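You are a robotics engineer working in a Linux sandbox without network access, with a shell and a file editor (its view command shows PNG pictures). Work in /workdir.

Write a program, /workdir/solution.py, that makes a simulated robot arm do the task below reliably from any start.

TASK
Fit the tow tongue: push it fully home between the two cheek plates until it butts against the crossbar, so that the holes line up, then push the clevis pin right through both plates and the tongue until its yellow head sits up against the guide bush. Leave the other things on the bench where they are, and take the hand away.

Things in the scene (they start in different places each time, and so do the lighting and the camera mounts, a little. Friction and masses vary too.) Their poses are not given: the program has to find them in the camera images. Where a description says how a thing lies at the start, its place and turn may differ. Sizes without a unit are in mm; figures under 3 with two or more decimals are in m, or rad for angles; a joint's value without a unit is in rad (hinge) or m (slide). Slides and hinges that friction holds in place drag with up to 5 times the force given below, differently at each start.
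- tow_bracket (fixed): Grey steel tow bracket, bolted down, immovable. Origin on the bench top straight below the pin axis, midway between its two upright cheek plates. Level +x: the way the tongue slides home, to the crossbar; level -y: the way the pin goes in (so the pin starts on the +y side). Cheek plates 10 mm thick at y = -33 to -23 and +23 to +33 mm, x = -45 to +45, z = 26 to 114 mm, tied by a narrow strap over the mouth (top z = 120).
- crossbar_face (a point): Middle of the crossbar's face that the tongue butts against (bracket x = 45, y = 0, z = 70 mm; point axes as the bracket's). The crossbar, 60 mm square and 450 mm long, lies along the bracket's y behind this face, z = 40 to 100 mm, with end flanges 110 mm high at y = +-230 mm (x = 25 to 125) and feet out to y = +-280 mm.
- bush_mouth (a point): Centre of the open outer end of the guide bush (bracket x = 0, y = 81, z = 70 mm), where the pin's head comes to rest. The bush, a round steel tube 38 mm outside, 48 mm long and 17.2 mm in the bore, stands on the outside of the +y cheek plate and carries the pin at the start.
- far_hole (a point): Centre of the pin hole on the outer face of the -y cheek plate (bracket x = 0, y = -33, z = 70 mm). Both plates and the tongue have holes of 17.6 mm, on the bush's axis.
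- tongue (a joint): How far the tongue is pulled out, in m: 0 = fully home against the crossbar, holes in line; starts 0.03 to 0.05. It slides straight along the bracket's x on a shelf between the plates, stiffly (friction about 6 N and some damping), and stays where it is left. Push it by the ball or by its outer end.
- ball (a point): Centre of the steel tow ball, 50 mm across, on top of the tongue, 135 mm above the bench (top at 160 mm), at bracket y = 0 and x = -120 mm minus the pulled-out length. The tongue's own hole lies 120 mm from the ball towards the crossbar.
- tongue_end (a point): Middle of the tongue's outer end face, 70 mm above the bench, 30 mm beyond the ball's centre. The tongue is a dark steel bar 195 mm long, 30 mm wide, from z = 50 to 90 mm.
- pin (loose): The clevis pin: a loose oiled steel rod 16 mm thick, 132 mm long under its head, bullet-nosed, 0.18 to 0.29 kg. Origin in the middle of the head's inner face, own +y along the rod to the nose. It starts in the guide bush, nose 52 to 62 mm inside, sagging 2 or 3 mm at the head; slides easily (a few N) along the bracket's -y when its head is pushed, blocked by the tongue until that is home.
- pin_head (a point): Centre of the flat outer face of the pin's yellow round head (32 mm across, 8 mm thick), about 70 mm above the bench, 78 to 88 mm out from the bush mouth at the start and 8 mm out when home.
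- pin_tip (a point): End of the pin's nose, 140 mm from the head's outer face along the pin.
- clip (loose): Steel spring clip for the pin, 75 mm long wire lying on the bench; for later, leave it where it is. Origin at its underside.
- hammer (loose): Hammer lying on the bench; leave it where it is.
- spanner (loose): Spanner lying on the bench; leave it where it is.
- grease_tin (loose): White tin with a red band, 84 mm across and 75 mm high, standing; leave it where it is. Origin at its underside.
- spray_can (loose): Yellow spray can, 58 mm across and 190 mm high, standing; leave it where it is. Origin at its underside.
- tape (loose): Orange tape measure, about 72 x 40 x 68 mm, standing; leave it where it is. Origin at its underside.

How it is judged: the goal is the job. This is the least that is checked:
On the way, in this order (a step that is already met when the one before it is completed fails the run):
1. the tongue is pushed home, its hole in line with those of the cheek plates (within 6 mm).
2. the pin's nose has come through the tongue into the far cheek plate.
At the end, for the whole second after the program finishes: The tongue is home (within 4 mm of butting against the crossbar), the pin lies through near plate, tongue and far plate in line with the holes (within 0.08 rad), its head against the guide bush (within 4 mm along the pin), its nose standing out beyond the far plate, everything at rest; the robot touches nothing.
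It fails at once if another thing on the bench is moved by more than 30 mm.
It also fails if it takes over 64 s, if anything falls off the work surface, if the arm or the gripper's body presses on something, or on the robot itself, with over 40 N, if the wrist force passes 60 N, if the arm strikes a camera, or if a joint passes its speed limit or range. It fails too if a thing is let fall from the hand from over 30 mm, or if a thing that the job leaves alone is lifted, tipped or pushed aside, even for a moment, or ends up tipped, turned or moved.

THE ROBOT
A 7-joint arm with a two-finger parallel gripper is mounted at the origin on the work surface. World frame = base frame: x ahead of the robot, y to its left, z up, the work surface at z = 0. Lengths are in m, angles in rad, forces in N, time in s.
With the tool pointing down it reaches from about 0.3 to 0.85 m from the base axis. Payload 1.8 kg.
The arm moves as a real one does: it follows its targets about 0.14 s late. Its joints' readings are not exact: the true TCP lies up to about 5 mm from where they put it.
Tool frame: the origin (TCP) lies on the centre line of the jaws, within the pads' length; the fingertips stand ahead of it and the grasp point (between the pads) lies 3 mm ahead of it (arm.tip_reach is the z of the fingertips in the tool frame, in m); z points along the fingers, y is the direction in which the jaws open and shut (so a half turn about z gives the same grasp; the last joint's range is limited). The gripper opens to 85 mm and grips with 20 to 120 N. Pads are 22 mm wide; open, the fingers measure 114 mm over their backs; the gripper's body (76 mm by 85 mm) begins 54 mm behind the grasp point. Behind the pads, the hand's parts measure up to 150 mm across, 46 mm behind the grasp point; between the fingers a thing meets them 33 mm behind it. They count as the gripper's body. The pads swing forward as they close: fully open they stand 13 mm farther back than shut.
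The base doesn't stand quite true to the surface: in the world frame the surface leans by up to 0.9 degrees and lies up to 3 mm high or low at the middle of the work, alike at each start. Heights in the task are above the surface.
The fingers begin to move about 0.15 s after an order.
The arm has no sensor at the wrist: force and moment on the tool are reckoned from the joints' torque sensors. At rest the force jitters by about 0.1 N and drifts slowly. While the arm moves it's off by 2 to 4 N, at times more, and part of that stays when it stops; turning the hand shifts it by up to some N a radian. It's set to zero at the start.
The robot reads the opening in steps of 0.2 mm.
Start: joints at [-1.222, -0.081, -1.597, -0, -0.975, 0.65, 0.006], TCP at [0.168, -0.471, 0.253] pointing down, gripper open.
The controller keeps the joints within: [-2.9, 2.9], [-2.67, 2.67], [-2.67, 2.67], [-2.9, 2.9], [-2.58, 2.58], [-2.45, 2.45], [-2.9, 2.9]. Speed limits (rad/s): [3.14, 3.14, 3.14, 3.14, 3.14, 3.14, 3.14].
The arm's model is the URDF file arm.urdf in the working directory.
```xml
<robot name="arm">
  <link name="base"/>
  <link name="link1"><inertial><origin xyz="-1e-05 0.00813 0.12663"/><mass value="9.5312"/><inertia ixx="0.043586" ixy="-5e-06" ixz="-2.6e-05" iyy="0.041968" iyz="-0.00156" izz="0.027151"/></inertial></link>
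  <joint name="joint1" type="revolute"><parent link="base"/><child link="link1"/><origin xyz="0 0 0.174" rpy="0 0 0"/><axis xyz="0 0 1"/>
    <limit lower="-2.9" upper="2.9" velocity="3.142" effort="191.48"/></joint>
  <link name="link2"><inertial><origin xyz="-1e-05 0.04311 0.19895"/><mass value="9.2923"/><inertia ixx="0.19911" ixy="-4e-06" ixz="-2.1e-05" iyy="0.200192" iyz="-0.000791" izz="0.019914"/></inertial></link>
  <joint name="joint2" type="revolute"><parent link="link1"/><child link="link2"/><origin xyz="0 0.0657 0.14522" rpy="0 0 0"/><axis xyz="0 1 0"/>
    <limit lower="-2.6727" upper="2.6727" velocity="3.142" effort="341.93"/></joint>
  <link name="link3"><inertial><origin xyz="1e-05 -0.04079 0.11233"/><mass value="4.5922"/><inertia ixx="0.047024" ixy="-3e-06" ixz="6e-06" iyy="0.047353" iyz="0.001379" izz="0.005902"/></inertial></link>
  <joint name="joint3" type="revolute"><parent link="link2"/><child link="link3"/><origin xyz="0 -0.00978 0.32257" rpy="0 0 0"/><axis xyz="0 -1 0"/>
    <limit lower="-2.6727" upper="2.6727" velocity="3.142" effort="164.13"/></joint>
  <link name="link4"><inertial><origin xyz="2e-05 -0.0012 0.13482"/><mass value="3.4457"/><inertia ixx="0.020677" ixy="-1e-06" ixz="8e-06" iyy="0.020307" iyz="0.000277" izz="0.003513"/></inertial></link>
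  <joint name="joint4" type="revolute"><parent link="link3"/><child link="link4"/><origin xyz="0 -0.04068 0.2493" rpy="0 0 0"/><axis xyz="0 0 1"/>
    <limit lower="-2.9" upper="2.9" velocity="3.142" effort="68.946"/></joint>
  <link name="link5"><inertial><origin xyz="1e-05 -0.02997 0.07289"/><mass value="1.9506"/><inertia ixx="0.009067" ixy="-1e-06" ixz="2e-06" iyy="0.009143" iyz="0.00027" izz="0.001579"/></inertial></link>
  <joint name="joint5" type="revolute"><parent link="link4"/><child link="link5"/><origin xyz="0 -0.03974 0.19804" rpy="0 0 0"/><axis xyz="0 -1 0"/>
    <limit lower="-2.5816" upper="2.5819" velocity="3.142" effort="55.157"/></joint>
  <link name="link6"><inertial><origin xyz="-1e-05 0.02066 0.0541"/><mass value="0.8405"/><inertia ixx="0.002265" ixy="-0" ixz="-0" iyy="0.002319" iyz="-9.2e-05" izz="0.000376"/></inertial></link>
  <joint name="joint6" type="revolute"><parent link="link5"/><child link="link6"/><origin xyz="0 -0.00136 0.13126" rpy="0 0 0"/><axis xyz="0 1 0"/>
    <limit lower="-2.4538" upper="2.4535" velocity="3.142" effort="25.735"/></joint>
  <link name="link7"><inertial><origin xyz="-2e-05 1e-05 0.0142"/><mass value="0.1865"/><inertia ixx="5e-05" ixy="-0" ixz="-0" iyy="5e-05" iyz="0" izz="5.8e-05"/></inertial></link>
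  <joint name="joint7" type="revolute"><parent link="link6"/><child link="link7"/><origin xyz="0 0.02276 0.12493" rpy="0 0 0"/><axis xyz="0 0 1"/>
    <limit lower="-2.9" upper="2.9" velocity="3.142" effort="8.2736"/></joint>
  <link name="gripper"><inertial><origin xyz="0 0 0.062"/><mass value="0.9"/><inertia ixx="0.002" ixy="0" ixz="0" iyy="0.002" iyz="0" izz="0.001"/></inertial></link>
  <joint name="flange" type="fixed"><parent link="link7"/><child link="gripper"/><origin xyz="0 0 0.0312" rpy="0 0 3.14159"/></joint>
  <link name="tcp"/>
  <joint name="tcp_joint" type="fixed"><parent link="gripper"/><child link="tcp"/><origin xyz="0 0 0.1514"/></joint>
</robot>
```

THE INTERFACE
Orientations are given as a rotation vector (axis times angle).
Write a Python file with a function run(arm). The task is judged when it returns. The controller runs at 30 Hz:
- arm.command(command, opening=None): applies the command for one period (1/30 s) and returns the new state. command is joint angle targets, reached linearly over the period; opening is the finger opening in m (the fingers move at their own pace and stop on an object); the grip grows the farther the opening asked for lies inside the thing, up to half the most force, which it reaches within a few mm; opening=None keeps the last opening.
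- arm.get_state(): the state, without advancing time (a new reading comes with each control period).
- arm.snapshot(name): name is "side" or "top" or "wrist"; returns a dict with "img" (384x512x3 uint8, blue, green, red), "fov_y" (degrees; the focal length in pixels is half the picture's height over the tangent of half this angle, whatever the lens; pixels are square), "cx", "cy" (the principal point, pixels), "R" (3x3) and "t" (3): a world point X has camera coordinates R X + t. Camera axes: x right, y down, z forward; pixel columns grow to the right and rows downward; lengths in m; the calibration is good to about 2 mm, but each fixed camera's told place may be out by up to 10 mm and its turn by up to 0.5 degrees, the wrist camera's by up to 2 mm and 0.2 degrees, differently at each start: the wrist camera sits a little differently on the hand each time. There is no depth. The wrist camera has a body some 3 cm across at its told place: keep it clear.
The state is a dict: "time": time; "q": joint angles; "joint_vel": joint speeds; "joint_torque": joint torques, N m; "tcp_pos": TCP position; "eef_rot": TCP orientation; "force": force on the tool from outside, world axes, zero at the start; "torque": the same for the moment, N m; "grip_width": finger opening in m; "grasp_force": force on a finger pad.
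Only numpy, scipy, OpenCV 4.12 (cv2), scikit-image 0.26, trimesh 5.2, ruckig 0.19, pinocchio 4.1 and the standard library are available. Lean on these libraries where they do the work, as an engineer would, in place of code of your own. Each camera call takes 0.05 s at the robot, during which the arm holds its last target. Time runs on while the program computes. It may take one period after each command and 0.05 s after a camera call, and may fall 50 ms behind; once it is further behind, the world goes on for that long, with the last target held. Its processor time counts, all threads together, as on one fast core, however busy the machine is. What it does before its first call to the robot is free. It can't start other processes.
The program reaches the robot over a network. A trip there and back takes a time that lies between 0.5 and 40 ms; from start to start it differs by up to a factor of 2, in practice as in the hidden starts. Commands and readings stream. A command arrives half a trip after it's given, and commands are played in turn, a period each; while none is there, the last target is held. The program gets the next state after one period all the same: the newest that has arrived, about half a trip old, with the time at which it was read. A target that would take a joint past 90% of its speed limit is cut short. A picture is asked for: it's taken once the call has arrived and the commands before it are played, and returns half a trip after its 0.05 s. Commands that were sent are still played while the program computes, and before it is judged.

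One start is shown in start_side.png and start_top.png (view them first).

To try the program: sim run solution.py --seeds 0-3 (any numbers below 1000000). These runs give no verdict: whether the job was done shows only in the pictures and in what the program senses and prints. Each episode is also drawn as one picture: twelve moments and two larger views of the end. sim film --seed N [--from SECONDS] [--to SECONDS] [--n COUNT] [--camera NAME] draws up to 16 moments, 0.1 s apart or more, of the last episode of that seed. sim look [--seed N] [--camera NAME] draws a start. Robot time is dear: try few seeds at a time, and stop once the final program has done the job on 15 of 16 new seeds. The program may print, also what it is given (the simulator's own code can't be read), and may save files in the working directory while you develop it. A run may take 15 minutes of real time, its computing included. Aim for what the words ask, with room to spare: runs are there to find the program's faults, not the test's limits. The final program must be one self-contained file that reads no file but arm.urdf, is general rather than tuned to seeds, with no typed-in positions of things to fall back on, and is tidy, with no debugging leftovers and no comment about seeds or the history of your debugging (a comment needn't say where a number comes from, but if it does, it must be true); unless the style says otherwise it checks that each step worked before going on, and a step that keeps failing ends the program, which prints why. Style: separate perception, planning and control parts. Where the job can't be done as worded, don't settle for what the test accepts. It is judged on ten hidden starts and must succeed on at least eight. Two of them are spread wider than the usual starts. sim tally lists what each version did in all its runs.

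View /workdir/start_side.png

View /workdir/start_top.png

```bash
cd /workdir; ls -la; sim --help; sim run --help; sim look --help; sim film --help; nproc; python -V
```

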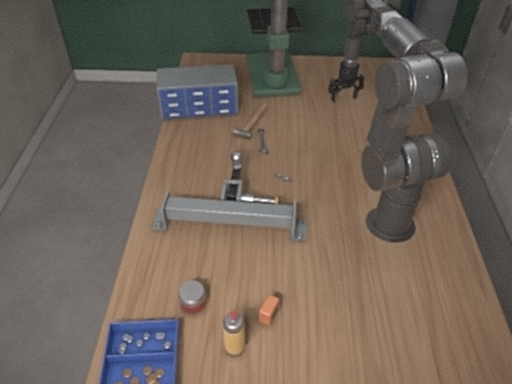

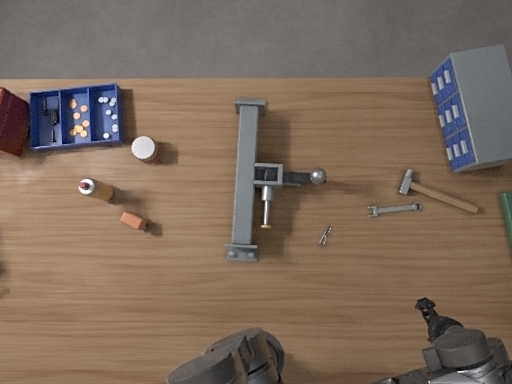

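```text
total 548
drwxr-xr-x  3 agent agent   4096 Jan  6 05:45 .
drwxr-xr-x 23 root  root    4096 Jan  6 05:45 ..
-rw-r--r--  1 agent agent   3495 Jan  1  1970 arm.urdf
drwxr-xr-x  2 agent agent   4096 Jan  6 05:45 pics
-rw-r--r--  1 agent agent 281457 Jan  1  1970 start_side.png
-rw-r--r--  1 agent agent 258614 Jan  1  1970 start_top.png
usage: sim [-h] {run,look,film,tally} ...

positional arguments:
  {run,look,film,tally}

options:
  -h, --help            show this help message and exit
usage: sim run [-h] [--seeds SEEDS] [--film] program

positional arguments:
  program

options:
  -h, --help     show this help message and exit
  --seeds SEEDS
  --film
usage: sim look [-h] [--seed SEED] [--camera CAMERA]

options:
  -h, --help       show this help message and exit
  --seed SEED
  --camera CAMERA
usage: sim film [-h] [--seed SEED] [--from START] [--to STOP] [--n N]
                [--camera CAMERA]

options:
  -h, --help       show this help message and exit
  --seed SEED
  --from START
  --to STOP
  --n N
  --camera CAMERA
4
Python 3.13.15
```

```bash
cd /workdir; for s in 0 1 2 3 4 5 6 7; do sim look --seed $s --camera top; done; sim look --seed 0 --camera wrist; sim look --seed 0; ls -la pics
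```

```text
picture: /workdir/pics/look_1.png
picture: /workdir/pics/look_2.png
picture: /workdir/pics/look_3.png
picture: /workdir/pics/look_4.png
picture: /workdir/pics/look_5.png
picture: /workdir/pics/look_6.png
picture: /workdir/pics/look_7.png
picture: /workdir/pics/look_8.png
picture: /workdir/pics/look_9.png
picture: /workdir/pics/look_10.png
total 2604
drwxr-xr-x 2 agent agent   4096 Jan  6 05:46 .
drwxr-xr-x 3 agent agent   4096 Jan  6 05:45 ..
-rw-r--r-- 1 agent agent 259865 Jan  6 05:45 look_1.png
-rw-r--r-- 1 agent agent 278247 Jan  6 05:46 look_10.png
-rw-r--r-- 1 agent agent 261740 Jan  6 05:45 look_2.png
-rw-r--r-- 1 agent agent 262519 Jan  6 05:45 look_3.png
-rw-r--r-- 1 agent agent 257916 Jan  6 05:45 look_4.png
-rw-r--r-- 1 agent agent 262036 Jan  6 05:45 look_5.png
-rw-r--r-- 1 agent agent 264376 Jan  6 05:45 look_6.png
-rw-r--r-- 1 agent agent 264165 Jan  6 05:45 look_7.png
-rw-r--r-- 1 agent agent 261021 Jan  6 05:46 look_8.png
-rw-r--r-- 1 agent agent 273882 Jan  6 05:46 look_9.png
```

```bash
cd /workdir; python -c "
import cv2,numpy as np
im=[cv2.imread(f'pics/look_{i}.png') for i in range(1,10)]
print([i.shape for i in im])
cv2.imwrite('m.png',np.vstack([np.hstack(im[i:i+3]) for i in (0,3,6)]))"
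```

View /workdir/m.png

```text
[(384, 512, 3), (384, 512, 3), (384, 512, 3), (384, 512, 3), (384, 512, 3), (384, 512, 3), (384, 512, 3), (384, 512, 3), (384, 512, 3)]
```

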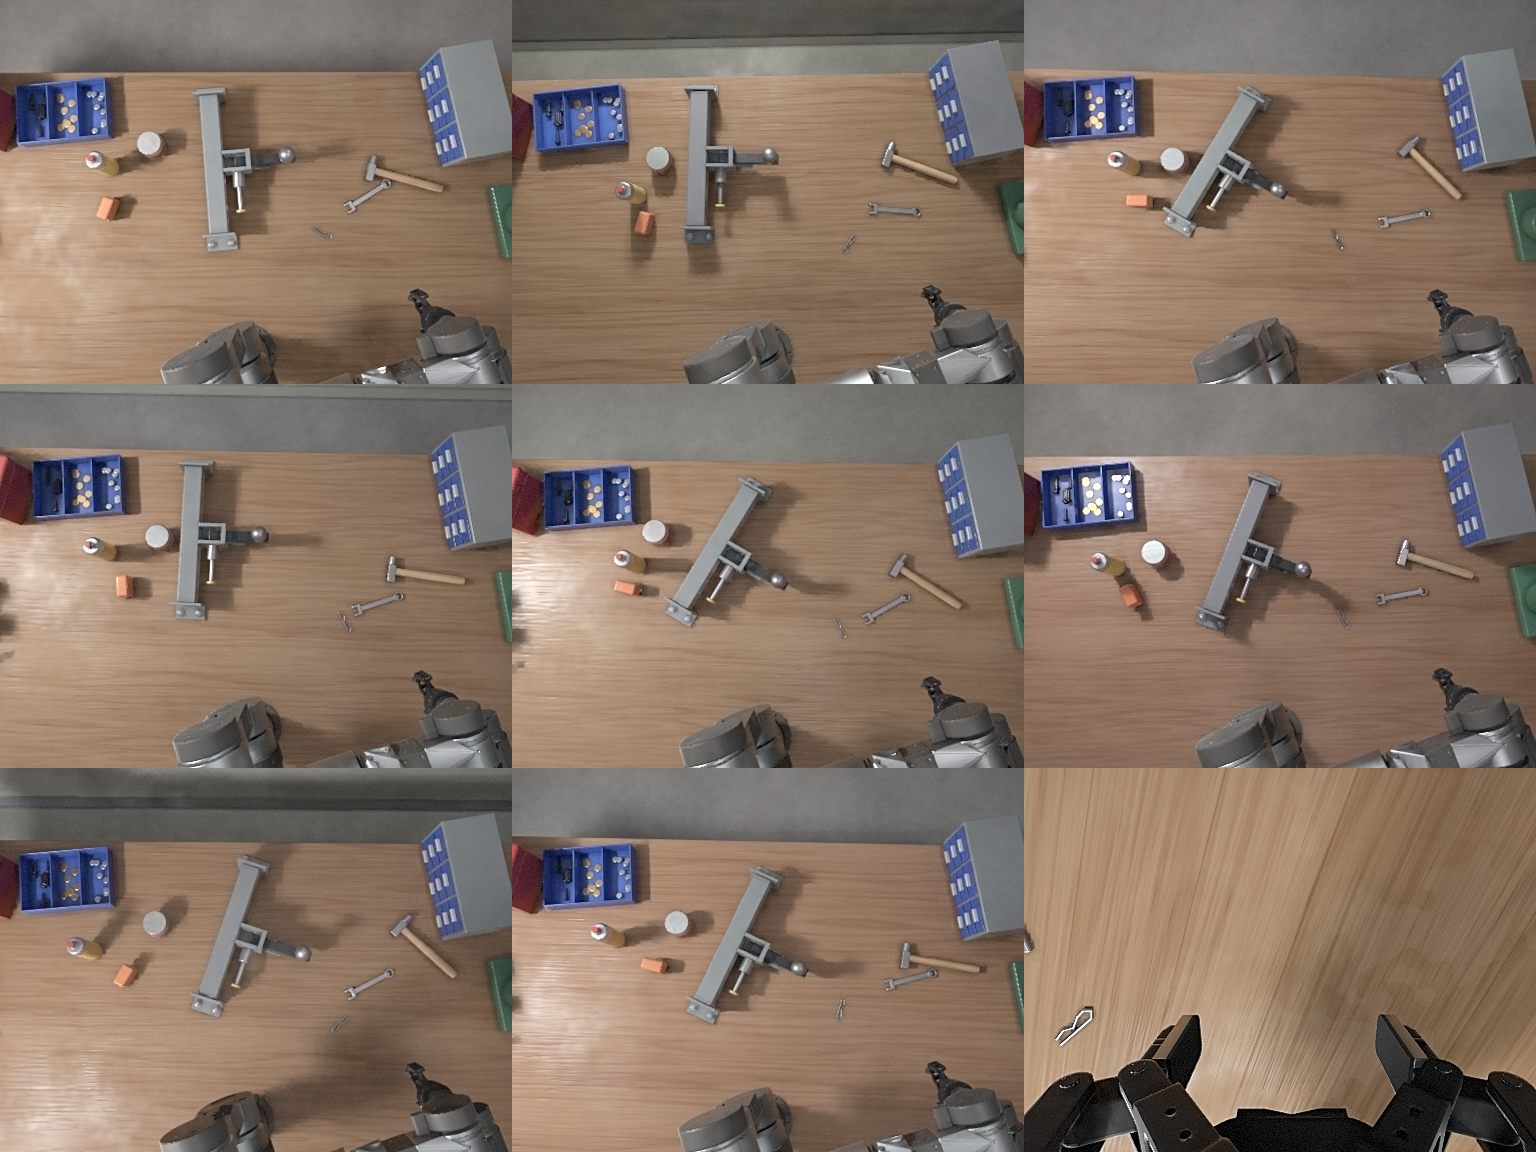

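```bash
cd /workdir; mkdir -p d; cat > probe.py <<'E'
import numpy as np, pickle, time, os
def run(arm):
    s=arm.get_state(); print(s, arm.tip_reach, [a for a in dir(arm) if not a.startswith('_')])
    o={n:arm.snapshot(n) for n in ('top','side','wrist')}
    for n in o: print(n,{k:v for k,v in o[n].items() if k!='img'})
    o['s']=s
    i=len(os.listdir('d'))
    pickle.dump(o,open(f'd/p{i}.pkl','wb'))
E
sim run probe.py --seeds 0-2; ls d
```

```text
seed 0: ran (1.51 s)
  peaks (forces smoothed over 0.04 s; joint_speed as a share of its limit): {'wrist_N': 0.12, 'joint_speed': 0.0}
  printed:
    {'time': 0.0, 'q': array([-1.22192471e+00, -7.54805974e-02, -1.59725484e+00,  1.32004206e-03,
           -9.77402343e-01,  6.50367767e-01,  6.21384300e-03]), 'joint_vel': array([-0.0011592 , -0.00087102, -0.00093962,  0.00032794,  0.0003422 ,
            0.00474106,  0.00077579]), 'joint_torque': array([ 2.00676812e-01, -3.46698366e+01,  4.68685800e+01, -1.73216969e+00,
            2.18130831e+00,  4.90098311e-02,  4.23959332e-02]), 'tcp_pos': array([ 0.16806876, -0.46950709,  0.25015481]), 'eef_rot': array([-2.56311182,  1.80684236,  0.00905437]), 'force': array([0., 0., 0.]), 'torque': array([-0.00373872, -0.00241834, -0.00562362]), 'grasp_force': 0.0, 'grip_width': 0.085376} 0.022 ['IKError', 'command', 'get_state', 'snapshot', 'tip_reach']
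    top {'fov_y': 49.23386027857439, 'cx': 259.25462277793724, 'cy': 188.7546049565117, 'R': array([[-0.01018018, -0.99987298,  0.0122634 ],
           [-0.99345365,  0.00871781, -0.1139028 ],
           [ 0.11378142, -0.01334267, -0.99341621]]), 't': array([-0.03480622,  0.54192819,  1.36856597])}
    side {'fov_y': 43.99372853678462, 'cx': 254.30570095967545, 'cy': 193.4319354793367, 'R': array([[-0.99702853, -0.07470166,  0.01880866],
           [-0.06554563,  0.69439621, -0.71660148],
           [ 0.04047066, -0.71570494, -0.6972292 ]]), 't': array([0.52239486, 0.12930059, 1.72982824])}
    wrist {'fov_y': 65.51450300824825, 'cx': 260.36747911996594, 'cy': 191.58184265606712, 'R': array([[-0.94169161, -0.3364705 , -0.00212494],
           [-0.3217007 ,  0.89846801,  0.29877066],
           [-0.09861832,  0.28203341, -0.95432258]]), 't': array([0.0029556 , 0.43775253, 0.5234415 ])}
seed 1: ran (1.51 s)
  peaks (forces smoothed over 0.04 s; joint_speed as a share of its limit): {'wrist_N': 0.12, 'joint_speed': 0.0}
  printed:
    {'time': 0.0, 'q': array([-1.22191602e+00, -7.54726350e-02, -1.59726696e+00,  1.31139375e-03,
           -9.77399889e-01,  6.50390748e-01,  6.19666983e-03]), 'joint_vel': array([-0.00085957, -0.00011008,  0.00296958,  0.00210052,  0.0005994 ,
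            0.00318577,  0.00136281]), 'joint_torque': array([ 2.06858603e-01, -3.46238382e+01,  4.68906931e+01, -1.67741374e+00,
            2.22228309e+00,  6.66764363e-02,  4.16757220e-02]), 'tcp_pos': array([ 0.16806558, -0.46949619,  0.2501449 ]), 'eef_rot': array([-2.56312145,  1.80680041,  0.00911428]), 'force': array([0., 0., 0.]), 'torque': array([ 0.00554945, -0.01269688,  0.0037565 ]), 'grasp_force': 0.0, 'grip_width': 0.085376} 0.022 ['IKError', 'command', 'get_state', 'snapshot', 'tip_reach']
    top {'fov_y': 49.23386027857439, 'cx': 259.25462277793724, 'cy': 188.7546049565117, 'R': array([[-0.02025044, -0.99977777,  0.00585855],
           [-0.99244577,  0.01939205, -0.12114181],
           [ 0.12100128, -0.00826747, -0.99261792]]), 't': array([-0.0104618 ,  0.53089625,  1.38597269])}
    side {'fov_y': 43.99372853678462, 'cx': 254.30570095967545, 'cy': 193.4319354793367, 'R': array([[-0.99907258, -0.04090513, -0.01344417],
           [-0.018918  ,  0.6974936 , -0.71634125],
           [ 0.03867925, -0.71542257, -0.69762057]]), 't': array([0.52490451, 0.10512282, 1.75220213])}
    wrist {'fov_y': 65.51450300824825, 'cx': 260.36747911996594, 'cy': 191.58184265606712, 'R': array([[-0.94168928, -0.33647701, -0.00212904],
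           [-0.32170862,  0.89846696,  0.29876526],
           [-0.09861477,  0.28202898, -0.95432426]]), 't': array([0.00296108, 0.4377561 , 0.52344357])}
seed 2: ran (1.53 s)
  peaks (forces smoothed over 0.04 s; joint_speed as a share of its limit): {'wrist_N': 0.12, 'joint_speed': 0.0}
  printed:
    {'time': 0.0, 'q': array([-1.22190433e+00, -7.54723376e-02, -1.59726137e+00,  1.31923185e-03,
           -9.77409341e-01,  6.50397719e-01,  6.20246010e-03]), 'joint_vel': array([ 0.00216706,  0.00070744,  0.00198522, -0.00116583,  0.00034646,
            0.00214029,  0.00072944]), 'joint_torque': array([ 1.99846984e-01, -3.46660595e+01,  4.68219449e+01, -1.73267142e+00,
            2.19391006e+00,  5.21316765e-02, -7.35860044e-03]), 'tcp_pos': array([ 0.16807281, -0.46948947,  0.25014683]), 'eef_rot': array([-2.56311675,  1.80678495,  0.00912164]), 'force': array([0., 0., 0.]), 'torque': array([ 0.00139761,  0.00729142, -0.00397118]), 'grasp_force': 0.0, 'grip_width': 0.085376} 0.022 ['IKError', 'command', 'get_state', 'snapshot', 'tip_reach']
    top {'fov_y': 49.23386027857439, 'cx': 259.25462277793724, 'cy': 188.7546049565117, 'R': array([[ 0.01146531, -0.99938119,  0.03325346],
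           [-0.99276582, -0.01535174, -0.11908131],
           [ 0.11951812, -0.0316476 , -0.99232749]]), 't': array([-0.04715815,  0.54394599,  1.3956656 ])}
    side {'fov_y': 43.99372853678462, 'cx': 254.30570095967545, 'cy': 193.4319354793367, 'R': array([[-0.99702407, -0.07707323,  0.00164652],
           [-0.05516287,  0.69834491, -0.71363257],
           [ 0.05385213, -0.71159968, -0.70051827]]), 't': array([0.54631761, 0.12934455, 1.76465557])}
    wrist {'fov_y': 65.51450300824825, 'cx': 260.36747911996594, 'cy': 191.58184265606712, 'R': array([[-0.94168159, -0.33649843, -0.00214292],
           [-0.32173426,  0.89846192,  0.29875281],
           [-0.09860452,  0.28201947, -0.95432812]]), 't': array([0.00297341, 0.43776089, 0.52344404])}
3 run
p0.pkl
p1.pkl
p2.pkl
```

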